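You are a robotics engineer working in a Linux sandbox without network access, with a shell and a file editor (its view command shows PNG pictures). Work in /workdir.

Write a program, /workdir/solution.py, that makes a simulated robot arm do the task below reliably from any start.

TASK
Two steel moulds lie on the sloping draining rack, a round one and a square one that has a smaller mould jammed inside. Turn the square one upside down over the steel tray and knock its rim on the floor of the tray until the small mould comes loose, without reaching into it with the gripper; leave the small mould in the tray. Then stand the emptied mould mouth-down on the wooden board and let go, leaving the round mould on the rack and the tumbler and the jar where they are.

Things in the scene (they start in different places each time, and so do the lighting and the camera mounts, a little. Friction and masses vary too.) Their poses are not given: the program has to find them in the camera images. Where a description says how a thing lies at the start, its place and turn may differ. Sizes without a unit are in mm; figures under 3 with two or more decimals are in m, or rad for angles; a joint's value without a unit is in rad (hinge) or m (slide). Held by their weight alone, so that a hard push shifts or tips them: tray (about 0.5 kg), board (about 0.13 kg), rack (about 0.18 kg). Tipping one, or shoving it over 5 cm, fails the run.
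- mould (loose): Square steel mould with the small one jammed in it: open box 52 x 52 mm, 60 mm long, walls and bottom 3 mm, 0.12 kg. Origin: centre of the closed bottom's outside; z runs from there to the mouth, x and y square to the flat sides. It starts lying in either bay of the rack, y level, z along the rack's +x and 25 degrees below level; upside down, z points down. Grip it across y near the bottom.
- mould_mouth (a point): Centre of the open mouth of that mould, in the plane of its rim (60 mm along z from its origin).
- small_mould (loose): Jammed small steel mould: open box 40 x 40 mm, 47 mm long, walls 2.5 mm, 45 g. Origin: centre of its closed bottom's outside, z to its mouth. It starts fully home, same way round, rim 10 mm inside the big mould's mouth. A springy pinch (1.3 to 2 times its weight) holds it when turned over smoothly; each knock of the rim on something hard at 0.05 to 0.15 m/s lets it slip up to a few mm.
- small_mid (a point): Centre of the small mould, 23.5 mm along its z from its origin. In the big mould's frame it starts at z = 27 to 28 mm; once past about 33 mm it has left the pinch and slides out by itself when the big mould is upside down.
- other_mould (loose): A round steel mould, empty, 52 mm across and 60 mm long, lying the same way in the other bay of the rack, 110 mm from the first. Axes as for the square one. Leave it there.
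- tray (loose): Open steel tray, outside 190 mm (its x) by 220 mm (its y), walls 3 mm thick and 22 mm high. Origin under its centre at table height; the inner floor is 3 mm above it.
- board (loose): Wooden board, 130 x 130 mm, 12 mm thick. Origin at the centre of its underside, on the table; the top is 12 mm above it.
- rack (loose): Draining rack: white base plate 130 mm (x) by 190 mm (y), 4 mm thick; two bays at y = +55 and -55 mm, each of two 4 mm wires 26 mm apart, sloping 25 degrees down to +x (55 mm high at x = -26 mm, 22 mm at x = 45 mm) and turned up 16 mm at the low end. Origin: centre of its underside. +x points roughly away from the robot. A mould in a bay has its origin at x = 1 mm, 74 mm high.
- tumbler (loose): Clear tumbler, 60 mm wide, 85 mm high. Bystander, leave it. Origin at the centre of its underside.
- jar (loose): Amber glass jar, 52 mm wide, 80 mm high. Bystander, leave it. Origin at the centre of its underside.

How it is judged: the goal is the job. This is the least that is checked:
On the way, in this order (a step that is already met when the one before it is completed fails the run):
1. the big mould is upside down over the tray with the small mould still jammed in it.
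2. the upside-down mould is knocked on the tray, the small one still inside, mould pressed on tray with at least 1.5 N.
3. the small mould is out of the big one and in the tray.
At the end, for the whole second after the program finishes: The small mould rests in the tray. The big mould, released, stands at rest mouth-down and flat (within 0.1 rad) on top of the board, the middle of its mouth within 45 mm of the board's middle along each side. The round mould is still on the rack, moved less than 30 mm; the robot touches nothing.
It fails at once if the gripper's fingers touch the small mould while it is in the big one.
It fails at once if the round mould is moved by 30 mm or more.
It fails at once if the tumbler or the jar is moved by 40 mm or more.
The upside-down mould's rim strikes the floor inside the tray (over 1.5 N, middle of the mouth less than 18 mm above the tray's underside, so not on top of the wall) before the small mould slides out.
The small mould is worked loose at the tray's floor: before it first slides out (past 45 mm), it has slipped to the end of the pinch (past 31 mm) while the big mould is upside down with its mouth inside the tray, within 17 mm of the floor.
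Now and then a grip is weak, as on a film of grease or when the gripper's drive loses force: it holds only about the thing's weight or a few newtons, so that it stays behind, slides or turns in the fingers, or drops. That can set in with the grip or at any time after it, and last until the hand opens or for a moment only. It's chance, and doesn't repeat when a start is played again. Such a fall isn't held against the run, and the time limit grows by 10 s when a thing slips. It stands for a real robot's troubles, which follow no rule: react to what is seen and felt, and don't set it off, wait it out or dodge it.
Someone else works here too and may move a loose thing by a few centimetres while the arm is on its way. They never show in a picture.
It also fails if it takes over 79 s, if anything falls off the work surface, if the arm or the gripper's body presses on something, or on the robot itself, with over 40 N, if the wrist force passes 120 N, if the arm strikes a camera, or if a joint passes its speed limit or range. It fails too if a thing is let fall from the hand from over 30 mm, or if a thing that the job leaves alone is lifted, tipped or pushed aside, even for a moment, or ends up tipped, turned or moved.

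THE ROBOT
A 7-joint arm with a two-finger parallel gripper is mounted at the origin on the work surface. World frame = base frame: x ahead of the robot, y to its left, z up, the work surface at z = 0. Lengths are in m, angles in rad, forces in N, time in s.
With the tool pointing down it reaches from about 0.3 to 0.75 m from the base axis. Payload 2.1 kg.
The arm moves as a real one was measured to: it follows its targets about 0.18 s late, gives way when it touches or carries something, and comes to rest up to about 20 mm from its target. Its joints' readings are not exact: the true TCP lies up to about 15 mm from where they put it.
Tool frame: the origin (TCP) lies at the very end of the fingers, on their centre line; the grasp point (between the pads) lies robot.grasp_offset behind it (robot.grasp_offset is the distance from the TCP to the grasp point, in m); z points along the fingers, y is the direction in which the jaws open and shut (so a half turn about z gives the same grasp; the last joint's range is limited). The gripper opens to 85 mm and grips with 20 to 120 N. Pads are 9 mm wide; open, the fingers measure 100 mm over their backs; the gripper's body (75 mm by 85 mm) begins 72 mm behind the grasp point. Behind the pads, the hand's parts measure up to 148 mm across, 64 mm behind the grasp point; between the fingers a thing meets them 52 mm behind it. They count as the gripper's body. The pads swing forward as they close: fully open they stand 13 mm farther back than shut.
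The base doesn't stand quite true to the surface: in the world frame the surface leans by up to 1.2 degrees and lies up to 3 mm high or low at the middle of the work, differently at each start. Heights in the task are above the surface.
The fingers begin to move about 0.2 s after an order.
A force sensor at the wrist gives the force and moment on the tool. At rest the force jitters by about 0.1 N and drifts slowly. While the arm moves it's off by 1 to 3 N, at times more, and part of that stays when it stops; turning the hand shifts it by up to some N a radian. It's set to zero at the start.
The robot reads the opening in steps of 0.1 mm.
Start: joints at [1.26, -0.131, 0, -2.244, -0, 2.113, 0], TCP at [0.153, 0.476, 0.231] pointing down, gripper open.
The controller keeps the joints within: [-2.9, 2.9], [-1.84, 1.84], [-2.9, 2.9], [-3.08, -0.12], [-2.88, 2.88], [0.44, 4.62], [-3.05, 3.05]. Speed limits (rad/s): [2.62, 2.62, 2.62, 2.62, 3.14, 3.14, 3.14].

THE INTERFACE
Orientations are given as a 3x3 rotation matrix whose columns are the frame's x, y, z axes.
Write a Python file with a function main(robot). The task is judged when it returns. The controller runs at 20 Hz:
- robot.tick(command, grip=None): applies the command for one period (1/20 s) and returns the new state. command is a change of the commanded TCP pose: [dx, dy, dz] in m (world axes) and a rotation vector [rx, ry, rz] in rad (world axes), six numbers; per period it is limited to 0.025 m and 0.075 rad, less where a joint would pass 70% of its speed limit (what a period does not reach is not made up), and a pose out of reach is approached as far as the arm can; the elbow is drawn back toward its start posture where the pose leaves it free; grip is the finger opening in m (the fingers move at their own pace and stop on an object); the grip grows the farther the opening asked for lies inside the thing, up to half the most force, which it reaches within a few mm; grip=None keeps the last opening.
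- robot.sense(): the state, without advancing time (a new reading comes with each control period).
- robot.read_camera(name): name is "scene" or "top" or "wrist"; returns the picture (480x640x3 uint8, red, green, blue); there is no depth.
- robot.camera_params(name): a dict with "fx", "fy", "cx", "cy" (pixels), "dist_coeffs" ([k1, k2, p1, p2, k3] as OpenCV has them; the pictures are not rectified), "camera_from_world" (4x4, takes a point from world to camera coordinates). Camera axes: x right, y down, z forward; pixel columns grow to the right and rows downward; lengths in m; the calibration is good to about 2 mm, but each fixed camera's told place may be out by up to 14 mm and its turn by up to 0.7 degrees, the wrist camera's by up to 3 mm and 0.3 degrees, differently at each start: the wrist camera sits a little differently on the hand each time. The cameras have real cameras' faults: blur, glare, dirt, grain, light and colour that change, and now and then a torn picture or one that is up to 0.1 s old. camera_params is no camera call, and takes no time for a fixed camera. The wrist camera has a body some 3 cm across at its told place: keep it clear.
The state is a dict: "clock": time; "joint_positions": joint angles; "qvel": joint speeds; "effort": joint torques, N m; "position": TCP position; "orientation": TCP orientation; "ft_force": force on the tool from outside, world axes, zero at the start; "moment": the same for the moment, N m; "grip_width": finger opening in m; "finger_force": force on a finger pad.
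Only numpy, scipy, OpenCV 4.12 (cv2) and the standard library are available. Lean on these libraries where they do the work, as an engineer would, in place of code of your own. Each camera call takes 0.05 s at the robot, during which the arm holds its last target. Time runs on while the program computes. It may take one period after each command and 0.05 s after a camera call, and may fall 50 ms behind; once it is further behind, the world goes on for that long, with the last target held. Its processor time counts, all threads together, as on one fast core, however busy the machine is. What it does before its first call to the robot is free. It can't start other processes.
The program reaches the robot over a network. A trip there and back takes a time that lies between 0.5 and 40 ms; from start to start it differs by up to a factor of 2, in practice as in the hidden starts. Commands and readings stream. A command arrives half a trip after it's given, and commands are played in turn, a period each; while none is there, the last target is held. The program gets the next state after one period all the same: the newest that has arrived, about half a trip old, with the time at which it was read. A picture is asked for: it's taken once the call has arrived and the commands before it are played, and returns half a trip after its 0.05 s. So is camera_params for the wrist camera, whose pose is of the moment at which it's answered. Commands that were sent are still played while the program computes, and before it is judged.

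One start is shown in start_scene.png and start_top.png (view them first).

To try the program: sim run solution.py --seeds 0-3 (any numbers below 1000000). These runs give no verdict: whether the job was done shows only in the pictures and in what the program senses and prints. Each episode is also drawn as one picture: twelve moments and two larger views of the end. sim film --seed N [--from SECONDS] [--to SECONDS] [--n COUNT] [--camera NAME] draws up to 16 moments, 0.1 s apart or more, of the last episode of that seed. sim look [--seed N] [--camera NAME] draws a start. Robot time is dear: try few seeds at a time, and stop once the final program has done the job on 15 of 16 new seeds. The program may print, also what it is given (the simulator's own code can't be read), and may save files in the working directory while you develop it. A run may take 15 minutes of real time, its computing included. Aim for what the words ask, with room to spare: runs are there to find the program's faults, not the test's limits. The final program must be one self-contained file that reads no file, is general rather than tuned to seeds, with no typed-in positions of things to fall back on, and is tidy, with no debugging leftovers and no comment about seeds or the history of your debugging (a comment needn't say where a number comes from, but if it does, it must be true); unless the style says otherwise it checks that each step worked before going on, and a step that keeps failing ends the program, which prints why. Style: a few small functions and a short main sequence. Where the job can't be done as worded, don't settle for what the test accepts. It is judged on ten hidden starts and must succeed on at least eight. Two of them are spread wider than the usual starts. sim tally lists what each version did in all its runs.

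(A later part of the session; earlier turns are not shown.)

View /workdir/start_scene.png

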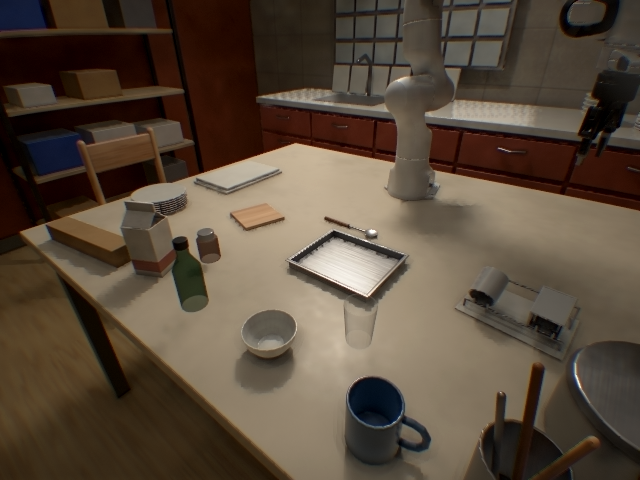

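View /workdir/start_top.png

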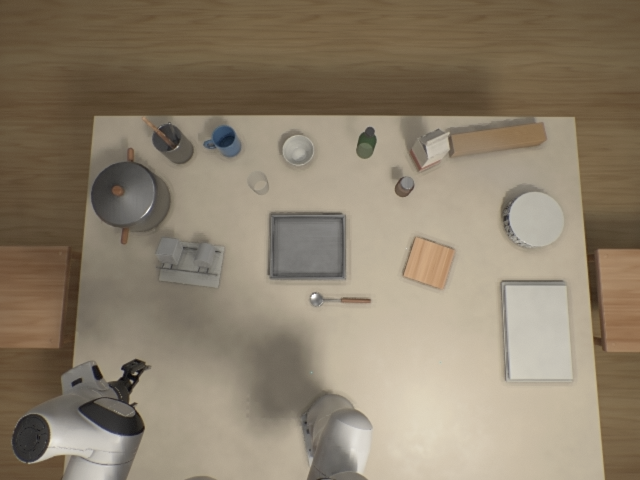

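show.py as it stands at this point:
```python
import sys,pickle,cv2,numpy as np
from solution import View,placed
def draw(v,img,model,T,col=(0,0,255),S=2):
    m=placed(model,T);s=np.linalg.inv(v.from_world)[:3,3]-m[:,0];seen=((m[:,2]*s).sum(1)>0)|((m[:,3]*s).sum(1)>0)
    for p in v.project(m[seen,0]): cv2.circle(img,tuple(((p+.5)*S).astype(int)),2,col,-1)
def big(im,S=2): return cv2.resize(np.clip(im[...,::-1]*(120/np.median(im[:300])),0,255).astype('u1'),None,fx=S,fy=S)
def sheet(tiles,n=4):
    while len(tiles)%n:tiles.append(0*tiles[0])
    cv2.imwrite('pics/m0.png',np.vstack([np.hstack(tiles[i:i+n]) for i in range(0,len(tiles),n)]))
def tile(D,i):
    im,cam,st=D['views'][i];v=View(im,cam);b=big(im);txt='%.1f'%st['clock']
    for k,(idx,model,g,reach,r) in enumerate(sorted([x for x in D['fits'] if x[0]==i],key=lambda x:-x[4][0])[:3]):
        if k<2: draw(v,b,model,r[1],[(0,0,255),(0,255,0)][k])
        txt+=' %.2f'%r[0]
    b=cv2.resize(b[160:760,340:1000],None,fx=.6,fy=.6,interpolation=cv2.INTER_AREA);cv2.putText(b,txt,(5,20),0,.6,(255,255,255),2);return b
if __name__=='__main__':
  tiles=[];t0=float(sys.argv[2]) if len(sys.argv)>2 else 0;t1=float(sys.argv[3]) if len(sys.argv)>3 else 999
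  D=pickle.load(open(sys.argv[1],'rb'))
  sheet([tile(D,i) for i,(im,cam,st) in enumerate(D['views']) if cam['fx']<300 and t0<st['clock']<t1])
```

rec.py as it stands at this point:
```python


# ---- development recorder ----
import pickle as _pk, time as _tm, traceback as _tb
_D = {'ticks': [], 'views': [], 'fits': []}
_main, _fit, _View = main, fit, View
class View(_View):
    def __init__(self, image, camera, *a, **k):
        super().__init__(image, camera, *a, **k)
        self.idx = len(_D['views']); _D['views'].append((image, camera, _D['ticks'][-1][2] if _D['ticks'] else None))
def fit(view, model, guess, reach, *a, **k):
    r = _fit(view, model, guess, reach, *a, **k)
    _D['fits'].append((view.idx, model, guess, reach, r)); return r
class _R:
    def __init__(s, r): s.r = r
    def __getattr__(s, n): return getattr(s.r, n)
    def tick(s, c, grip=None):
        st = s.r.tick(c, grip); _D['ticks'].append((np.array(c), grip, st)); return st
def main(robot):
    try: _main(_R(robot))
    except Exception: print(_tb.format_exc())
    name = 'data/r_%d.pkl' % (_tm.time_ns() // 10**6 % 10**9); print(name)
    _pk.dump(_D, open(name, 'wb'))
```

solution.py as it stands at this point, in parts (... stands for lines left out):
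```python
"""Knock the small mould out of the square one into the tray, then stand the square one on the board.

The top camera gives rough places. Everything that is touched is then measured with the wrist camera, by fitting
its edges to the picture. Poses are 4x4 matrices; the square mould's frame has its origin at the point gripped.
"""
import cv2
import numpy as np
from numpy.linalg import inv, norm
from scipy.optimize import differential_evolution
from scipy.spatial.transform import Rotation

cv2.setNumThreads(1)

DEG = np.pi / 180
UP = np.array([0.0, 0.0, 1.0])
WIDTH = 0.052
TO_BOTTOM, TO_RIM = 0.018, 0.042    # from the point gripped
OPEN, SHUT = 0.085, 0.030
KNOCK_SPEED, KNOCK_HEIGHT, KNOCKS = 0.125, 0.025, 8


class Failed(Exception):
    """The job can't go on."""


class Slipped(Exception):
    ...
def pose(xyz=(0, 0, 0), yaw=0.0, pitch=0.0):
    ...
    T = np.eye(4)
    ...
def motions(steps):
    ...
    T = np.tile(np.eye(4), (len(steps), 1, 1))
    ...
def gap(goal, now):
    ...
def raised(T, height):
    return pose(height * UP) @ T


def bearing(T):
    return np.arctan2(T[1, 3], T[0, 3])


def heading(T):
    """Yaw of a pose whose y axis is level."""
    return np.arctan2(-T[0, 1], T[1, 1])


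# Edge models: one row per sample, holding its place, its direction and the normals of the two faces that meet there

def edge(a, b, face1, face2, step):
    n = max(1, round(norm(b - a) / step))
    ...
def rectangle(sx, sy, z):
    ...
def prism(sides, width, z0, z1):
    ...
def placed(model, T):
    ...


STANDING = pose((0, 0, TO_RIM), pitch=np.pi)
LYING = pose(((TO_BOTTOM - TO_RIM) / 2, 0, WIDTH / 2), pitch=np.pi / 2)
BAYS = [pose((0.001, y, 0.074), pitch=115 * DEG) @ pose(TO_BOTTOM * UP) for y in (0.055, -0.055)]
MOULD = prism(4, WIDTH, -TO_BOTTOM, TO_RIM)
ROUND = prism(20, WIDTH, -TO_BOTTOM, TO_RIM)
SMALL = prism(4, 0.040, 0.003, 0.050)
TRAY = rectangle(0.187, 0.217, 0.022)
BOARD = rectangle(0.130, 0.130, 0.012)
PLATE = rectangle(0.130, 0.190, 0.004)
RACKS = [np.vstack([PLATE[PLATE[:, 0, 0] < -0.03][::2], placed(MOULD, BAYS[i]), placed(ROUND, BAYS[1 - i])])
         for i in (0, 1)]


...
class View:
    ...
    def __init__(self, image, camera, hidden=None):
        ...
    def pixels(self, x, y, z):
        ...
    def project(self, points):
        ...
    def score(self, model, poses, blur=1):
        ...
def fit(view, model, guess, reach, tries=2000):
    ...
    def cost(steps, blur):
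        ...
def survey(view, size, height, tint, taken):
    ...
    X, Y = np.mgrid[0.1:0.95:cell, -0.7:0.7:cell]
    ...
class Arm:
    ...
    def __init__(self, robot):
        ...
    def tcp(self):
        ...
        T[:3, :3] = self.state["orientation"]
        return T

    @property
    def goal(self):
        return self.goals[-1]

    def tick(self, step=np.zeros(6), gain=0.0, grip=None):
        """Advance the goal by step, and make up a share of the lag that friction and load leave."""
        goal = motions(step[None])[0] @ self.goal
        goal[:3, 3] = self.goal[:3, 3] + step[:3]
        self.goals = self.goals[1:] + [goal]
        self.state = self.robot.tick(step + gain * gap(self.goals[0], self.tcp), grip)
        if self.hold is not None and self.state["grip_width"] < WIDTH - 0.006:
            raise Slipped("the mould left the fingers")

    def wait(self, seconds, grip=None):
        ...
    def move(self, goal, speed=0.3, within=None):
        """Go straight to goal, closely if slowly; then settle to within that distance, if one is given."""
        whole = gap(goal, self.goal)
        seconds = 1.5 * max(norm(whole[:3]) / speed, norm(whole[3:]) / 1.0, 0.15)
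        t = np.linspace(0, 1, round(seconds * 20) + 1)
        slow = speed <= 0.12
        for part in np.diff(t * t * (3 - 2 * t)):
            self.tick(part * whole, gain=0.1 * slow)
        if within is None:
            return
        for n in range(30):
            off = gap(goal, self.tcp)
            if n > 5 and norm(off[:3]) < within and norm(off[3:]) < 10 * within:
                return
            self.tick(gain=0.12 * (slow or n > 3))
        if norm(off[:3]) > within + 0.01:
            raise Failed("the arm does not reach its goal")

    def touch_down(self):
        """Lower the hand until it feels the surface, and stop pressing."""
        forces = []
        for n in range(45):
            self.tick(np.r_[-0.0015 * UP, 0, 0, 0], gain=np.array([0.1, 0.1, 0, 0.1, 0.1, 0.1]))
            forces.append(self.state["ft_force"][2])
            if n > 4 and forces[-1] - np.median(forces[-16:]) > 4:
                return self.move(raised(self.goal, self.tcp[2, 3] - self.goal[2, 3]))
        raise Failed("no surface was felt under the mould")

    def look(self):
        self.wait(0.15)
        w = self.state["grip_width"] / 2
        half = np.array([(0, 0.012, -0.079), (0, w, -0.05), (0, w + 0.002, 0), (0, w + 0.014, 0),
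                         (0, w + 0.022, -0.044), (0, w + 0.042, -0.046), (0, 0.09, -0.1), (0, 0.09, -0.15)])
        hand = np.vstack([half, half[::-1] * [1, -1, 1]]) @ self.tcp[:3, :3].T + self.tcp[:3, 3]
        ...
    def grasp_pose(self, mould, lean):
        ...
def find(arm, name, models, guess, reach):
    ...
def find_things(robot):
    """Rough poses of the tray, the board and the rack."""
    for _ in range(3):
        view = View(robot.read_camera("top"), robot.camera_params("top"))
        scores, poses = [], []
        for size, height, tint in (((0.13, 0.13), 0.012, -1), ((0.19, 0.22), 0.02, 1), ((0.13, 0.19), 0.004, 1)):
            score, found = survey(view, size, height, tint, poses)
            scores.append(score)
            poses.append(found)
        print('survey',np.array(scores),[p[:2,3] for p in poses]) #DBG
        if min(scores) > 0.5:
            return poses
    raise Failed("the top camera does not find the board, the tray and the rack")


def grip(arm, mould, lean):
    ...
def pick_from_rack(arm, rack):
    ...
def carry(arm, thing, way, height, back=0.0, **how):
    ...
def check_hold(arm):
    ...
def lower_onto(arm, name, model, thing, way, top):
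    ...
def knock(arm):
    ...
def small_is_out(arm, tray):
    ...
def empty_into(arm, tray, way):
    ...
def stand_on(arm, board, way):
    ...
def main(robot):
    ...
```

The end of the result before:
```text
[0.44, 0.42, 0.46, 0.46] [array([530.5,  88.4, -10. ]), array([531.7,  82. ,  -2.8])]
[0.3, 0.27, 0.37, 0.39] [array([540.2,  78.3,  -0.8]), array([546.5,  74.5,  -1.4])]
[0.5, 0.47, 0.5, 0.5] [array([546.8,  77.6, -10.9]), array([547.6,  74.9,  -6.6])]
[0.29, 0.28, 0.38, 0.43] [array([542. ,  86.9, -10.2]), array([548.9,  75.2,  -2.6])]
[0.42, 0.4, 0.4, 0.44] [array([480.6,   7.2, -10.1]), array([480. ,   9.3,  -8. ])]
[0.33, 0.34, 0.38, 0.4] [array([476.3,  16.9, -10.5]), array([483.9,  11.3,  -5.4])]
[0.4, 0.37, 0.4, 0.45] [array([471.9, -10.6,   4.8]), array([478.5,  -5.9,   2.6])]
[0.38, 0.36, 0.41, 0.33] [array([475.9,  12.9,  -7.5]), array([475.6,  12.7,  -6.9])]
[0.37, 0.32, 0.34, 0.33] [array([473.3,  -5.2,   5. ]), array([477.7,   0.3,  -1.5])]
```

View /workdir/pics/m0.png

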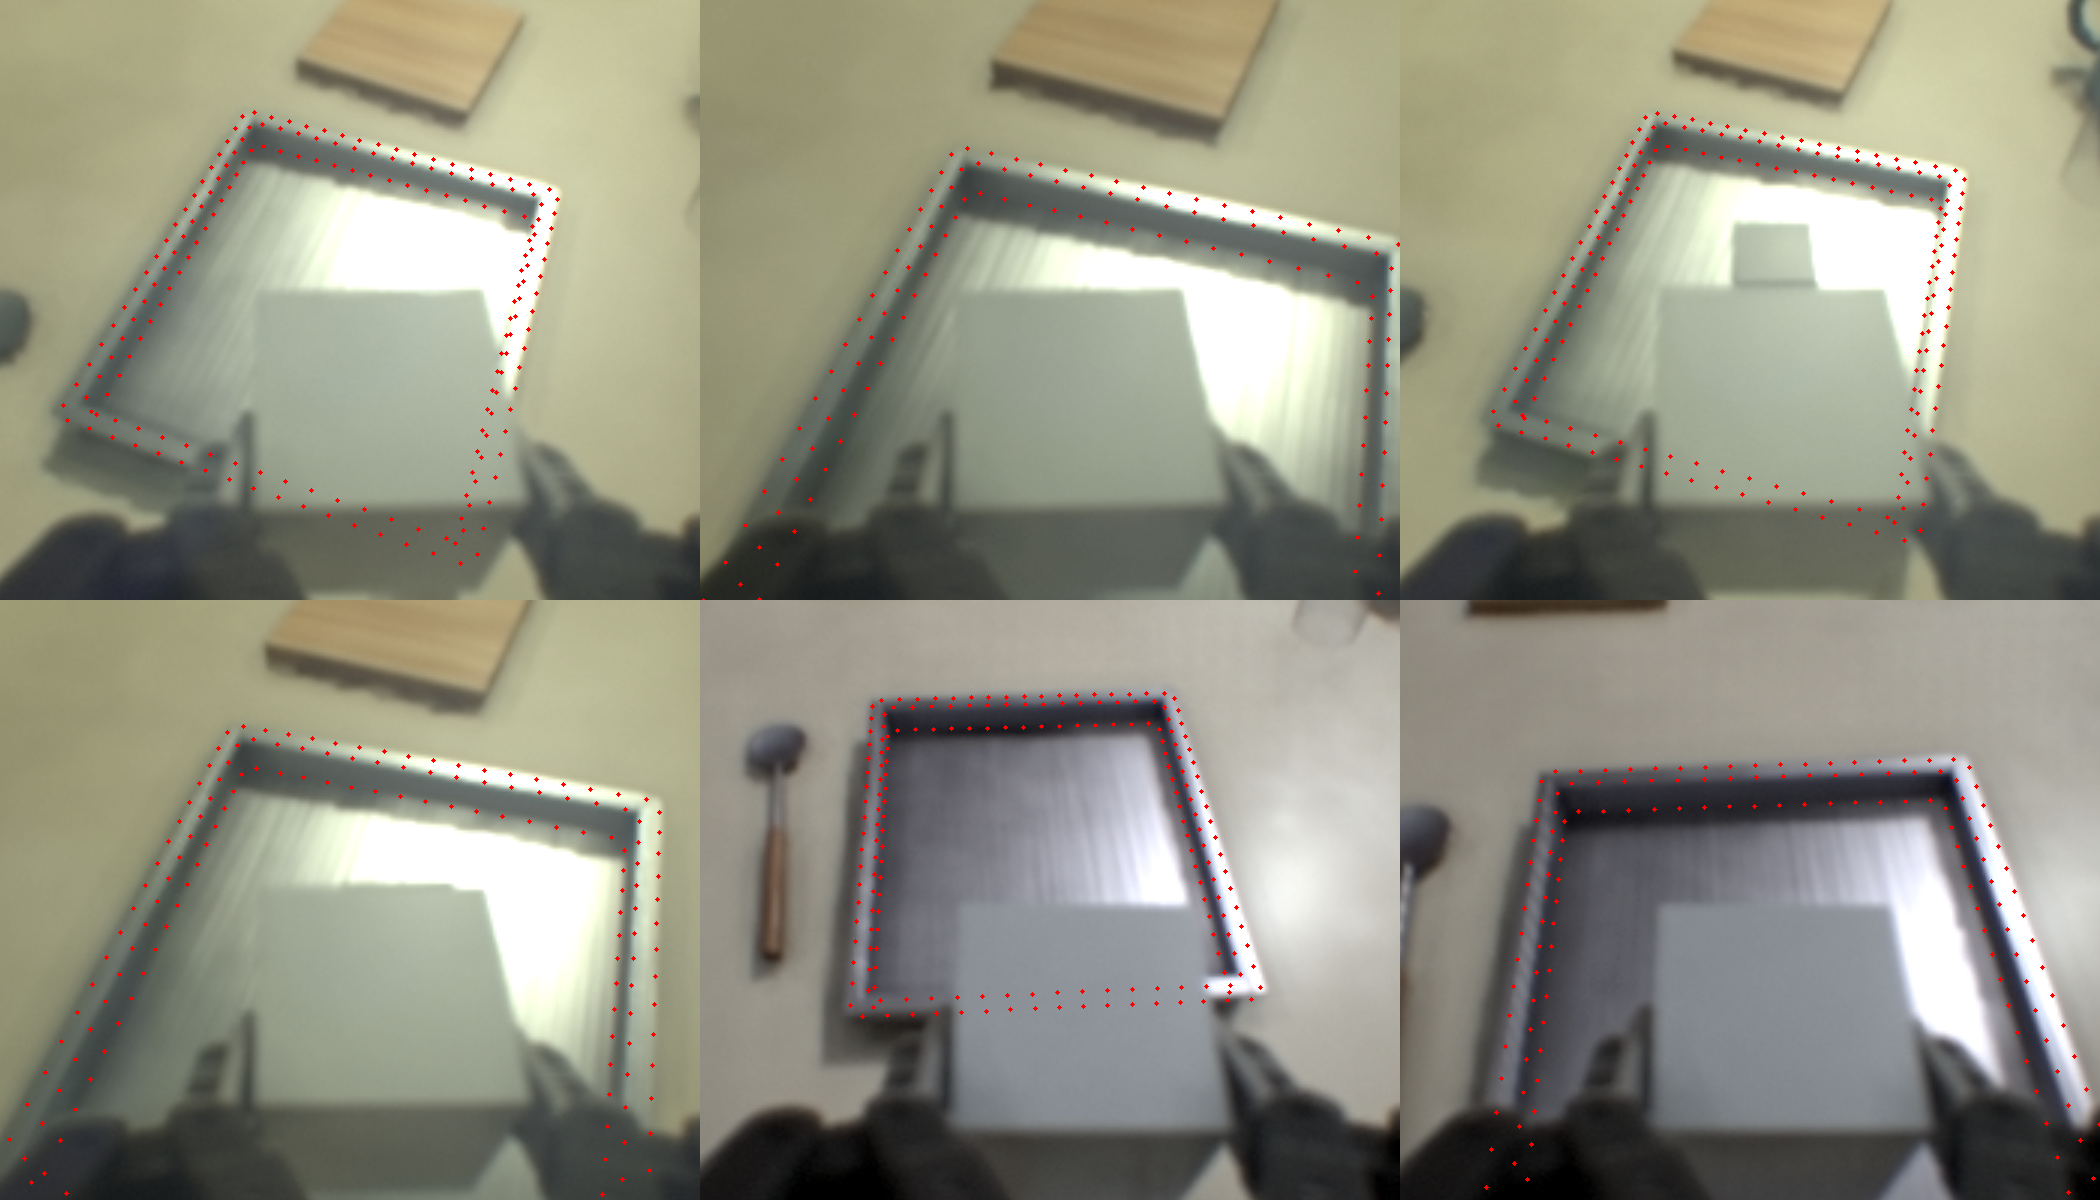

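```bash
cd /workdir; python3 - <<'E'
s=open('solution.py').read()
s=s.replace("SMALL = prism(4, 0.040, 0.003, 0.050)\n","")
s=s.replace("TRAY = rectangle(0.187, 0.217, 0.022)","TRAY = np.vstack([rectangle(0.184, 0.214, 0.022), rectangle(0.204, 0.234, 0.022)])     # both edges of its lip")
s=s.replace("((0.19, 0.22), 0.02, 1)","((0.204, 0.234), 0.02, 1)")
s=s.replace("0.125, 0.025, 8","0.132, 0.025, 8")
s=s.replace("import cv2\n","from types import SimpleNamespace\n\nimport cv2\n")
s=s.replace('''def heading(T):
    """Yaw of a pose whose y axis is level."""
    return np.arctan2(-T[0, 1], T[1, 1])
''','''def twist(tcp):
    """How far the hand is turned about the vertical from the middle of the last joint's range."""
    return (np.arctan2(tcp[0, 1], -tcp[1, 1]) - bearing(tcp) + np.pi) % (2 * np.pi) - np.pi


def spun(T, angle):
    """Turned on the spot about the vertical."""
    return pose(T[:3, 3], angle) @ pose(-T[:3, 3]) @ T
''')
s=s.replace('''        whole = gap(goal, self.goal)
''','''        turn = twist(goal) - twist(self.goal)
        if abs(turn) > 150 * DEG:
            self.move(spun(self.goal, turn / 2))
        whole, force = gap(goal, self.goal), self.state["ft_force"]
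''')
s=s.replace('''            self.tick(part * whole, gain=0.1 * slow)
''','''            self.tick(part * whole, gain=0.1 * slow)
            if slow and norm(self.state["ft_force"] - force) > 25:
                raise Slipped("the hand met something on its way")
''')
i=s.index("    def touch_down");j=s.index("    def look(")
s=s[:i]+'''    def touch_down(self):
        """Lower the hand until something bears on it, and stop pressing."""
        forces = []
        for n in range(60):
            self.tick(np.r_[-0.0016 * UP, 0, 0, 0], gain=np.array([0.1, 0.1, 0, 0.1, 0.1, 0.1]))
            forces.append(self.state["ft_force"][2])
            if n > 4 and min(forces[-2:]) - np.median(forces[-20:]) > 3.5:
                return self.move(raised(self.goal, self.tcp[2, 3] - self.goal[2, 3]))
        raise Failed("no surface was felt under the mould")

'''+s[j:]
s=s.replace('''    def tick(self, step''','''    @property
    def held(self):
        return self.tcp @ self.hold

    def tick(self, step''')
s=s[:s.index("# The job")]+'''# The job

def find(arm, name, models, guess, reach, rise=0.006):
    """Which of the models the wrist camera sees near guess, and its pose."""
    for _ in range(3):
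        view = arm.look()
        fits = [fit(view, model, guess, (reach, reach, rise, 0, 0, 0.2), int(reach * 40000)) for model in models]
        which = np.argmax([score for score, _ in fits])
        print(name, [round(f[0],2) for f in fits], gap(fits[which][1],guess)[[0,1,2,5]], arm.state['clock']) #DBG
        if fits[which][0] > 0.2:
            return which, fits[which][1]
    raise Failed(f"the wrist camera does not find the {name}")


def find_things(robot):
    """Rough poses of the board, the tray and the rack."""
    for _ in range(3):
        view = View(robot.read_camera("top"), robot.camera_params("top"))
        scores, poses = [], []
        for size, height, tint in (((0.13, 0.13), 0.012, -1), ((0.204, 0.234), 0.02, 1), ((0.13, 0.19), 0.004, 1)):
            score, found = survey(view, size, height, tint, poses)
            scores.append(score)
            poses.append(found)
        print('survey',np.array(scores),[p[:2,3] for p in poses]) #DBG
        if min(scores) > 0.5:
            board, tray, rack = poses
            return SimpleNamespace(board=board, tray=tray, rack=rack, way=np.sign(tray[1, 3] - rack[1, 3]) or 1,
                                   bay=None, mould=None, knocked=False, emptied=False)
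    raise Failed("the top camera does not find the board, the tray and the rack")


def grip(arm, job, lean):
    """Close on the mould from above and lift it clear."""
    arm.move(arm.grasp_pose(job.mould, lean), 0.1, within=0.002)
    arm.wait(0.65, SHUT)
    print('grip',arm.state['grip_width'],arm.state['finger_force'],arm.state['joint_positions'],arm.state['clock']) #DBG
    if abs(arm.state["grip_width"] - WIDTH) > 0.004 or arm.state["finger_force"] < 20:
        raise Slipped("the fingers did not get a firm hold")
    arm.hold = inv(arm.tcp) @ job.mould
    arm.hold[1, 3] = 0
    arm.move(raised(arm.goal, 0.065), 0.08)


def find_on_rack(arm, job):
    """See which bay the square mould is in, and measure the table's height there."""
    arm.move(job.rack @ pose((0.04, 0, 0.19), pitch=175 * DEG) @ pose(yaw=np.pi), 0.4, within=0.02)
    job.bay, job.rack = find(arm, "rack", RACKS, job.rack, 0.07, 0.02)
    job.tray[2, 3] = job.board[2, 3] = job.rack[2, 3]


def pick_from_rack(arm, job):
    for _ in range(3):
        before = job.rack @ BAYS[job.bay]
        arm.move(raised(arm.grasp_pose(before, RACK_LEAN), 0.07), within=0.006)
        job.rack = find(arm, "rack", [RACKS[job.bay]], job.rack, 0.045)[1]
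        job.mould = job.rack @ BAYS[job.bay]
        if norm(gap(job.mould, before)[:3]) < 0.012:
            return grip(arm, job, RACK_LEAN)
    raise Failed("the rack is not seen twice in the same place")


def let_go(arm, job):
    """Set the mould down if it is still in the fingers, open them and draw back."""
    if arm.hold is not None:
        job.mould, arm.hold = arm.held, None
        if arm.state["grip_width"] > WIDTH - 0.006:
            arm.touch_down()
    arm.wait(0.6, OPEN)
    arm.move(raised(arm.goal @ pose(-0.05 * UP), 0.05), 0.15)


def find_fallen(view, spot, reach):
    """Score, way of resting and pose of a mould on the table, the tray or the board near spot."""
    fits = []
    for rest, turn in ((STANDING, np.pi / 4), (LYING, np.pi / 2)):
        score, foot = fit(view, placed(MOULD, rest), spot, (reach, reach, 0.012, 0, 0, turn), int(8e5 * reach ** 2 * turn) + 1500)
        fits.append((score, rest, foot))
    print('fallen',[(round(f[0],2),f[2][:3,3]) for f in fits]) #DBG
    return max(fits, key=lambda f: f[0])


def bottom_is_closed(view, mould):
    """Whether the end taken for the bottom is plain; the mouth shows edges inside."""
    inside = np.mgrid[-0.018:0.0181:0.002, -0.018:0.0181:0.002].reshape(2, -1).T
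    points = np.c_[inside, np.full(len(inside), -TO_BOTTOM)] @ mould[:3, :3].T + mould[:3, 3]
    edges = norm(cv2.remap(view.edges[1], view.project(points[None]), None, cv2.INTER_LINEAR), axis=2).mean()
    print('inner edges',edges) #DBG
    return edges < 0.1


def pick_up_again(arm, job):
    """Find the mould where it slipped to and grip it there."""
    let_go(arm, job)
    level = job.rack[2, 3] + 0.005
    spot = pose((*job.mould[:2, 3], level), bearing(job.mould) + np.clip(twist(arm.goal), -1.6, 1.6))
    arm.move(spot @ pose((0.03, 0, 0.18), np.pi, np.pi), within=0.02)
    view = arm.look()
    in_bay = fit(view, MOULD, job.rack @ BAYS[job.bay], (0.012, 0.012, 0.012, 0, 0.1, 0))[0]
    score, rest, foot = find_fallen(view, spot, 0.13)
    print('in bay',in_bay) #DBG
    if in_bay > max(0.3, score):
        return pick_from_rack(arm, job)
    wrong_end = None
    for _ in range(4):
        if score < 0.22:
            break
        lean, turns, best_twist = (15 * DEG, 4, -job.way * 110 * DEG) if rest is STANDING else (55 * DEG, 2, 0)
        options = [foot @ pose(yaw=2 * np.pi * k / turns) @ rest for k in range(turns)]
        options = [m for m in options if wrong_end is None or m[:3, 2] @ wrong_end < 0.7]
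        if not options:
            raise Failed("the mould has landed mouth up")
        job.mould = min(options, key=lambda m: abs(twist(arm.grasp_pose(m, lean)) - best_twist))
        above = raised(arm.grasp_pose(job.mould, lean) @ pose(-0.03 * UP), 0.05)
        if norm(gap(above, arm.goal)[:3]) > 0.012 or norm(gap(above, arm.goal)[3:]) > 0.15:
            arm.move(above, within=0.008)
            view = arm.look()
            score, rest, foot = find_fallen(view, pose((*foot[:2, 3], level)), 0.025)
        elif bottom_is_closed(view, job.mould):
            return grip(arm, job, lean)
        else:
            wrong_end = job.mould[:3, 2]
    raise Failed("the mould is not found where it can be gripped")


def carry(arm, job, thing, height, back=0.0, **how):
    """Hold the mould mouth-down, its rim at height over thing or some way back; the hand leans across the reach."""
    spot = pose(thing[:3, 3], bearing(thing) - job.way * np.pi / 2) @ pose((back, 0, height))
    arm.move(spot @ STANDING @ inv(arm.hold), **how)


def check_hold(arm):
    """See where the mould sits in the fingers, in case it has slid or turned."""
    view = arm.look()
    unmoved = fit(view, MOULD, arm.held, (0.005, 0.004, 0.006, 0, 0.05, 0), 200)[0]
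    score = 0 #DBG
    if unmoved < 0.3:
        score, seen = max((fit(view, MOULD, arm.held @ pose(pitch=turn * DEG), (0.022, 0.003, 0.022, 0, 0.2, 0))
                           for turn in (-20, 0, 20, 40, 60)), key=lambda f: f[0])
        if score > unmoved + 0.12:
            print('HOLD CHANGED', gap(seen,arm.held)) #DBG
            arm.hold = inv(arm.tcp) @ seen
    print('hold',round(unmoved,2),round(score,2),round(arm.state['finger_force']),arm.state['clock']) #DBG


def bring_to(arm, job, name, model, thing, height):
    """Bring the rim to height over the middle of thing, looking from afar and from close by; returns thing's pose."""
    arm.move(raised(arm.goal, max(0, 0.145 - arm.held[2, 3])))
    carry(arm, job, thing, 0.12, 0.15, within=0.02)
    thing = find(arm, name, [model], thing, 0.07)[1]
    carry(arm, job, thing, 0.07, 0.06, speed=0.2, within=0.02)
    thing = find(arm, name, [model], thing, 0.045)[1]
    check_hold(arm)
    carry(arm, job, thing, height, speed=0.12, within=0.005)
    return thing


def knock(arm):
    """Starting from the floor, strike the rim on it a number of times, then lift straight off."""
    floor = arm.tcp[2, 3]
    top = raised(arm.goal, KNOCK_HEIGHT)
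    for count in range(KNOCKS + 1):
        rebound = gap(top, arm.goal) / 6
        for n in range(16):
            arm.tick(rebound * (n < 6))
            if arm.tcp[2, 3] < floor - 0.007:
                raise Slipped("the mould slid in the fingers")
            if n >= 9 and arm.tcp[2, 3] > floor + 0.6 * KNOCK_HEIGHT:
                break
        while count < KNOCKS and arm.goal[2, 3] > floor - (0.015 if arm.tcp[2, 3] < floor + 0.01 else 0.045):
            arm.tick(np.r_[-KNOCK_SPEED / 20 * UP, 0, 0, 0])
    arm.move(raised(top, 0.04), 0.07, within=0.006)


def step_aside(arm, job):
    """Shift along a diagonal, so that a small mould left standing below is under the rim."""
    shifts = [arm.held[:3, :2] @ (x, y) * 0.016 for x in (1, -1) for y in (1, -1)]
    shift = min(shifts, key=lambda s: norm((arm.held[:3, 3] + s - job.tray[:3, 3])[:2]))
    arm.move(pose(shift) @ arm.goal, 0.1, within=0.005)


def empty_into_tray(arm, job):
    """Knock until the rim, lowered again, comes to rest on the small mould instead of the floor."""
    in_tray = inv(job.tray) @ arm.held
    if in_tray[2, 2] < -0.95 and np.all(np.abs(in_tray[:2, 3]) < (0.07, 0.085)):
        step_aside(arm, job)
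    else:
        job.tray = bring_to(arm, job, "tray", TRAY, job.tray, 0.065 if job.knocked else 0.022)
    for rounds_left in (3, 2, 1, 0):
        arm.touch_down()
        print('touch',round(arm.held[2,3]-TO_RIM-.003-job.tray[2,3],4),arm.state['joint_positions'],arm.state['clock']) #DBG
        if arm.held[2, 3] - TO_RIM - job.tray[2, 3] > 0.028:
            job.emptied = True
            return arm.move(raised(arm.goal, 0.02), 0.1)
        if rounds_left:
            job.knocked = True
            knock(arm)
            step_aside(arm, job)
    raise Failed("the small mould does not come out")


def stand_on_board(arm, job):
    job.board = bring_to(arm, job, "board", BOARD, job.board, 0.03)
    arm.touch_down()
    print('touch',round(arm.held[2,3]-TO_RIM-.012-job.board[2,3],4),arm.state['joint_positions'],arm.state['clock']) #DBG
    job.mould, arm.hold = arm.held, None
    let_go(arm, job)
    arm.wait(0.3)
    job.board = find(arm, "board", [BOARD], job.board, 0.045)[1]
    score, rest, foot = find_fallen(arm.look(), pose((*job.mould[:2, 3], job.board[2, 3] + 0.012)), 0.025)
    print('final',(inv(job.board) @ foot)[:3, 3]) #DBG
    if score < 0.2 or rest is not STANDING or np.abs((inv(job.board) @ foot)[:2, 3]).max() > 0.035:
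        raise Slipped("the mould does not stand in the middle of the board")


def main(robot):
    np.set_printoptions(suppress=True, precision=3, linewidth=200, legacy='1.25') #DBG
    try:
        arm, job = Arm(robot), find_things(robot)
        find_on_rack(arm, job)
        for pick in (pick_from_rack, pick_up_again, pick_up_again, pick_up_again):
            try:
                pick(arm, job)
                if not job.emptied:
                    empty_into_tray(arm, job)
                stand_on_board(arm, job)
                return print("Done.")
            except Slipped as why:
                print(f"At {arm.state['clock']:.0f} s {why}.")
        raise Failed("the mould keeps slipping")
    except Failed as why:
        print(f"Stopped: {why}.")
'''
s=s.replace("KNOCK_SPEED, KNOCK_H","RACK_LEAN = 50 * DEG                # between the fingers and the mould's axis\nKNOCK_SPEED, KNOCK_H",1)
open('solution.py','w').write(s)
s=open('rec.py').read()
s=s.replace("    name = 'data","""    w=[(round(s['clock'],1),round(s['finger_force'])) for c,g,s in _D['ticks'] if 0.045<s['grip_width']<0.054 and s['finger_force']<40]
    if len(w)>2: print('WEAK',w[:2],w[-2:],len(w))
    name = 'data""")
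open('rec.py','w').write(s)
E
mv data/r_* old; cat solution.py rec.py > dev.py; time sim run dev.py --seeds 4-9
```

```text
seed 4: ran (38.75 s, 0.97 s of it while the program computed)
  peaks (forces smoothed over 0.04 s; joint_speed as a share of its limit): {'wrist_N': 20.12, 'joint_speed': 0.42}
  printed:
    survey [0.996 0.972 0.886] [array([0.496, 0.388]), array([0.476, 0.052]), array([ 0.496, -0.224])]
    rack [0.38, 0.21] [ 0.012 -0.01   0.013 -0.002] 4.125
    rack [0.36] [ 0.001  0.004 -0.     0.004] 5.4
    grip 0.05054 62.37484948896849 [-0.217  0.252 -0.101 -2.363  0.007  2.873  0.123] 8.725
    tray [0.34] [ 0.012 -0.026 -0.005  0.01 ] 12.825
    tray [0.33] [-0.001 -0.     0.003 -0.001] 14.075
    hold 0.32 0 62 14.35
    touch -0.0044 [-0.532  0.452  0.228 -2.195  0.838  2.079  0.587] 17.4167
    touch 0.0413 [-0.572  0.407  0.246 -2.124  0.782  1.975  0.688] 28.7667
    board [0.45] [ 0.017 -0.009 -0.006 -0.026] 31.1167
    board [0.49] [-0.006  0.007 -0.006  0.003] 32.3333
    hold 0.42 0 66 32.55
    touch 0.0053 [ 0.026  0.778  0.394 -1.675  0.634  2.031  0.888] 35.1167
    board [0.38] [-0.     0.     0.     0.007] 37.0667
    fallen [(0.62, array([0.508, 0.381, 0.018])), (0.45, array([0.505, 0.384, 0.025]))]
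    final [ 0.    -0.005  0.017]
    Done.
    data/r_224033160.pkl
seed 5: ran (37.56 s, 1.18 s of it while the program computed)
  peaks (forces smoothed over 0.04 s; joint_speed as a share of its limit): {'wrist_N': 18.75, 'joint_speed': 0.4}
  printed:
    survey [0.995 0.965 0.937] [array([ 0.552, -0.304]), array([ 0.644, -0.064]), array([0.512, 0.204])]
    rack [0.22, 0.46] [ 0.004  0.005  0.011 -0.031] 3.2917
    rack [0.49] [-0.005  0.001 -0.001  0.005] 4.7583
    grip 0.05054 62.25321083376002 [ 0.446  0.177 -0.144 -2.46  -0.404  2.828  0.971] 8.0667
    tray [0.32] [ 0.019 -0.    -0.006  0.006] 12.9167
    tray [0.29] [-0.006 -0.003 -0.006  0.011] 14.325
    hold 0.26 0.28 62 14.5917
    touch 0.009 [ 0.455  0.852 -0.348 -1.545 -0.633  1.993 -0.905] 17.0667
    touch 0.0564 [ 0.469  0.846 -0.36  -1.432 -0.595  1.878 -0.995] 28.2667
    board [0.34] [ 0.022 -0.005 -0.006  0.058] 29.8667
    board [0.36] [-0.004 -0.006 -0.006  0.003] 31.175
    hold 0.35 0 64 31.3833
    touch 0.0043 [ 0.111  0.825 -0.405 -1.608 -0.602  2.02  -0.91 ] 33.9417
    board [0.32] [-0.001 -0.001 -0.     0.01 ] 35.8917
    fallen [(0.56, array([ 0.569, -0.314,  0.017])), (0.32, array([ 0.563, -0.323, -0.002]))]
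    final [-0.001  0.001  0.019]
    Done.
    data/r_224030958.pkl
seed 6: ran (36.93 s, 1.25 s of it while the program computed)
  peaks (forces smoothed over 0.04 s; joint_speed as a share of its limit): {'wrist_N': 20.52, 'joint_speed': 0.39}
  printed:
    survey [0.995 0.958 0.843] [array([ 0.62 , -0.292]), array([0.644, 0.052]), array([0.488, 0.296])]
    rack [0.41, 0.23] [ 0.011  0.008  0.013 -0.033] 2.5833
    rack [0.4] [-0.004  0.     0.002 -0.008] 3.8583
    grip 0.050673 62.24270499305021 [ 0.771  0.33  -0.127 -2.227 -0.138  2.799  0.47 ] 7.1833
    tray [0.31] [ 0.019  0.007 -0.006  0.054] 11.5833
    tray [0.26] [-0.003  0.001 -0.002 -0.003] 12.9
    hold 0.11 0.12 62 13.175
    touch 0.0018 [ 0.647  0.857 -0.348 -1.539 -0.63   1.989 -0.913] 15.9667
    touch 0.0478 [ 0.659  0.853 -0.356 -1.422 -0.592  1.872 -1.002] 26.9167
    board [0.36] [ 0.015  0.001 -0.006  0.039] 29.0167
    board [0.37] [-0.001  0.003  0.003 -0.006] 30.2667
    hold 0.43 0 64 30.525
    touch -0.004 [ 0.141  0.953 -0.409 -1.373 -0.545  1.947 -1.006] 33.2333
    board [0.3] [-0.    -0.001 -0.001 -0.007] 35.1833
    fallen [(0.46, array([ 0.636, -0.288,  0.027])), (0.35, array([ 0.634, -0.292,  0.033]))]
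    final [0.002 0.001 0.018]
    Done.
    data/r_224028226.pkl
seed 7: ran (38.36 s, 1.12 s of it while the program computed)
  peaks (forces smoothed over 0.04 s; joint_speed as a share of its limit): {'wrist_N': 23.77, 'joint_speed': 0.52}
  printed:
    survey [0.997 0.963 0.815] [array([0.608, 0.248]), array([ 0.496, -0.004]), array([ 0.588, -0.388])]
    rack [0.44, 0.19] [-0.001 -0.015  0.005 -0.024] 4.7083
    rack [0.4] [ 0.     0.003 -0.001  0.003] 5.9333
    grip 0.050673 62.230086677900545 [-0.549  0.546  0.002 -1.878  0.312  2.627 -0.893] 8.2417
    tray [0.36] [-0.007 -0.01  -0.005 -0.046] 12.9417
    tray [0.43] [ 0.007  0.005 -0.003  0.031] 14.2583
    hold 0.39 0 62 14.5333
    touch 0.006 [-0.62   0.481  0.258 -2.166  0.81   2.094  0.582] 17.3
    touch 0.052 [-0.641  0.433  0.257 -2.095  0.762  1.984  0.676] 28.6
    board [0.47] [ 0.012 -0.009  0.002  0.015] 30.6
    board [0.5] [-0.002  0.003  0.001  0.001] 31.8583
    hold 0.43 0 65 32.125
    touch 0.002 [-0.211  0.84   0.384 -1.551  0.597  1.994  0.914] 34.6833
    board [0.39] [-0.     0.001 -0.002 -0.012] 36.6333
    fallen [(0.59, array([0.613, 0.234, 0.022])), (0.4, array([0.611, 0.237, 0.03 ]))]
    final [-0.003 -0.01   0.016]
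    Done.
    data/r_224029805.pkl
seed 8: ran (37.62 s, 0.99 s of it while the program computed)
  peaks (forces smoothed over 0.04 s; joint_speed as a share of its limit): {'wrist_N': 23.14, 'joint_speed': 0.31}
  printed:
    survey [0.995 0.987 0.856] [array([ 0.44 , -0.392]), array([ 0.46 , -0.064]), array([0.548, 0.188])]
    rack [0.4, 0.18] [0.008 0.012 0.006 0.004] 3.0583
    rack [0.4] [-0.002 -0.     0.004 -0.003] 4.3583
    grip 0.050673 62.225728929441715 [ 0.596  0.384 -0.16  -2.144 -0.189  2.744  0.707] 7.5667
    tray [0.57] [ 0.018  0.011 -0.006  0.037] 12.1667
    tray [0.45] [-0.002  0.001 -0.001  0.004] 13.4333
    hold 0.39 0 62 13.7083
    touch 0.0026 [ 0.499  0.449 -0.246 -2.219 -0.825  2.093 -0.567] 16.3667
    touch 0.048 [ 0.511  0.402 -0.235 -2.146 -0.778  1.979 -0.67 ] 27.5667
    board [0.41] [ 0.015 -0.001 -0.003 -0.017] 29.7667
    board [0.37] [0.002 0.002 0.004 0.011] 31.0667
    hold 0.43 0 62 31.325
    touch -0.0044 [-0.061  0.694 -0.384 -1.821 -0.666  2.058 -0.817] 33.9833
    board [0.35] [-0.002 -0.002 -0.003 -0.005] 35.9333
    fallen [(0.56, array([ 0.457, -0.393,  0.021])), (0.43, array([ 0.455, -0.396,  0.027]))]
    final [ 0.003 -0.     0.017]
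    Done.
    data/r_224124568.pkl
seed 9: ran (38.52 s, 1.16 s of it while the program computed)
  peaks (forces smoothed over 0.04 s; joint_speed as a share of its limit): {'wrist_N': 20.51, 'joint_speed': 0.32}; upsets: ['tray was moved 22 mm at 12.8 s']
  printed:
    survey [0.998 0.948 0.638] [array([ 0.452, -0.404]), array([0.688, 0.016]), array([0.508, 0.384])]
    rack [0.39, 0.17] [-0.006 -0.001  0.005 -0.031] 2.9583
    rack [0.37] [-0.004  0.001  0.002 -0.006] 4.2667
    grip 0.050673 62.395989085055135 [ 0.9    0.524 -0.166 -1.909 -0.203  2.6    0.964] 7.5417
    tray [0.37] [ 0.003 -0.007 -0.002  0.042] 12.2417
    tray [0.35] [-0.023 -0.005  0.001 -0.006] 13.6583
    hold 0.3 0.3 62 13.875
    touch 0.0007 [ 0.577  0.875 -0.373 -1.525 -0.606  1.998 -0.928] 16.8417
    touch 0.0465 [ 0.612  0.757 -0.362 -1.593 -0.618  1.929 -0.929] 27.8917
    board [0.44] [ 0.005 -0.017  0.004  0.008] 30.5417
    board [0.32] [-0.     0.003  0.003  0.004] 31.9583
    hold 0.39 0 64 32.2167
    touch -0.0037 [-0.096  0.729 -0.408 -1.757 -0.638  2.048 -0.862] 34.825
    board [0.34] [-0.002 -0.002 -0.001 -0.006] 36.775
    fallen [(0.57, array([ 0.455, -0.419,  0.025])), (0.49, array([ 0.454, -0.421,  0.035]))]
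    final [-0.     0.001  0.014]
    Done.
    data/r_224124205.pkl
seed 4 drawn, picture: /workdir/pics/film_30_4.png
seed 5 drawn, picture: /workdir/pics/film_30_5.png
seed 6 drawn, picture: /workdir/pics/film_30_6.png
seed 7 drawn, picture: /workdir/pics/film_30_7.png
seed 8 drawn, picture: /workdir/pics/film_30_8.png
seed 9 drawn, picture: /workdir/pics/film_30_9.png
6 run

real	3m11.916s
user	0m0.052s
sys	0m0.010s
```

View /workdir/pics/film_30_6.png

```bash
cd /workdir; python3 show.py data/r_224028226.pkl; python3 - <<'E'
import pickle,glob,numpy as np
for f in sorted(glob.glob('data/r_*')):
    T=pickle.load(open(f,'rb'))['ticks'];z=np.array([s['position'][2] for c,g,s in T]);t=np.array([s['clock'] for c,g,s in T]);v=np.diff(z)/np.maximum(np.diff(t),.01)
    print([int(-v[i]*1e3) for i in range(1,len(v)-1) if 16<t[i]<27 and v[i]<-.08 and v[i]<v[i-1] and v[i]<=v[i+1]])
E
```

View /workdir/pics/m0.png

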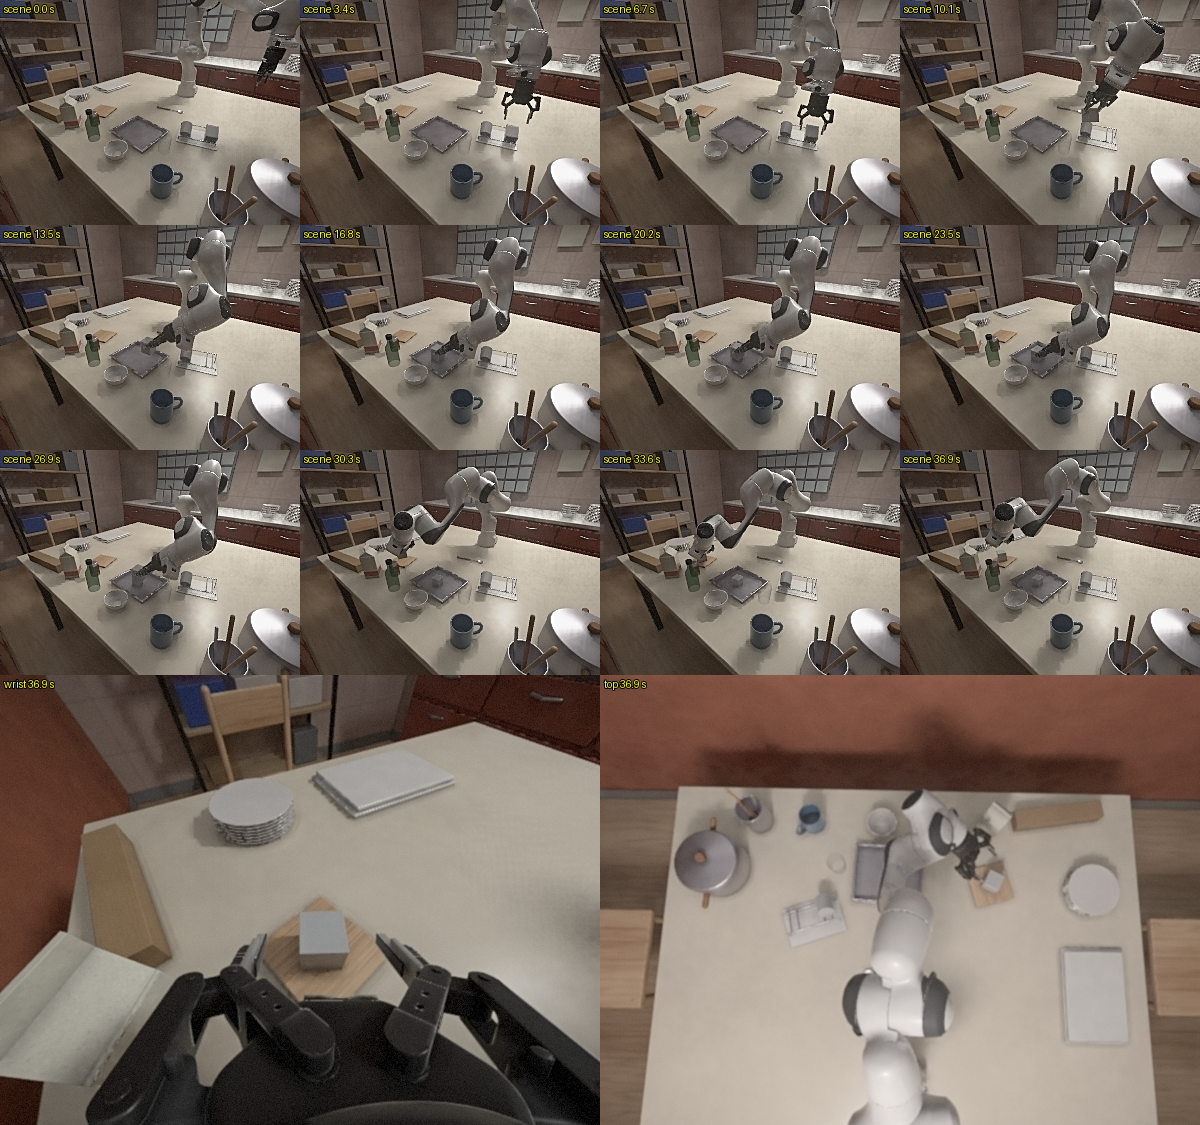

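```text
[112, 120, 136, 136, 137, 138, 138, 138]
[112, 115, 114, 130, 131, 132, 132, 132]
[114, 115, 115, 119, 131, 134, 134, 134]
[108, 122, 131, 129, 129, 129, 129, 130]
[128, 135, 135, 137, 138, 140, 143, 145]
[114, 115, 115, 126, 133, 133, 133, 133]
```

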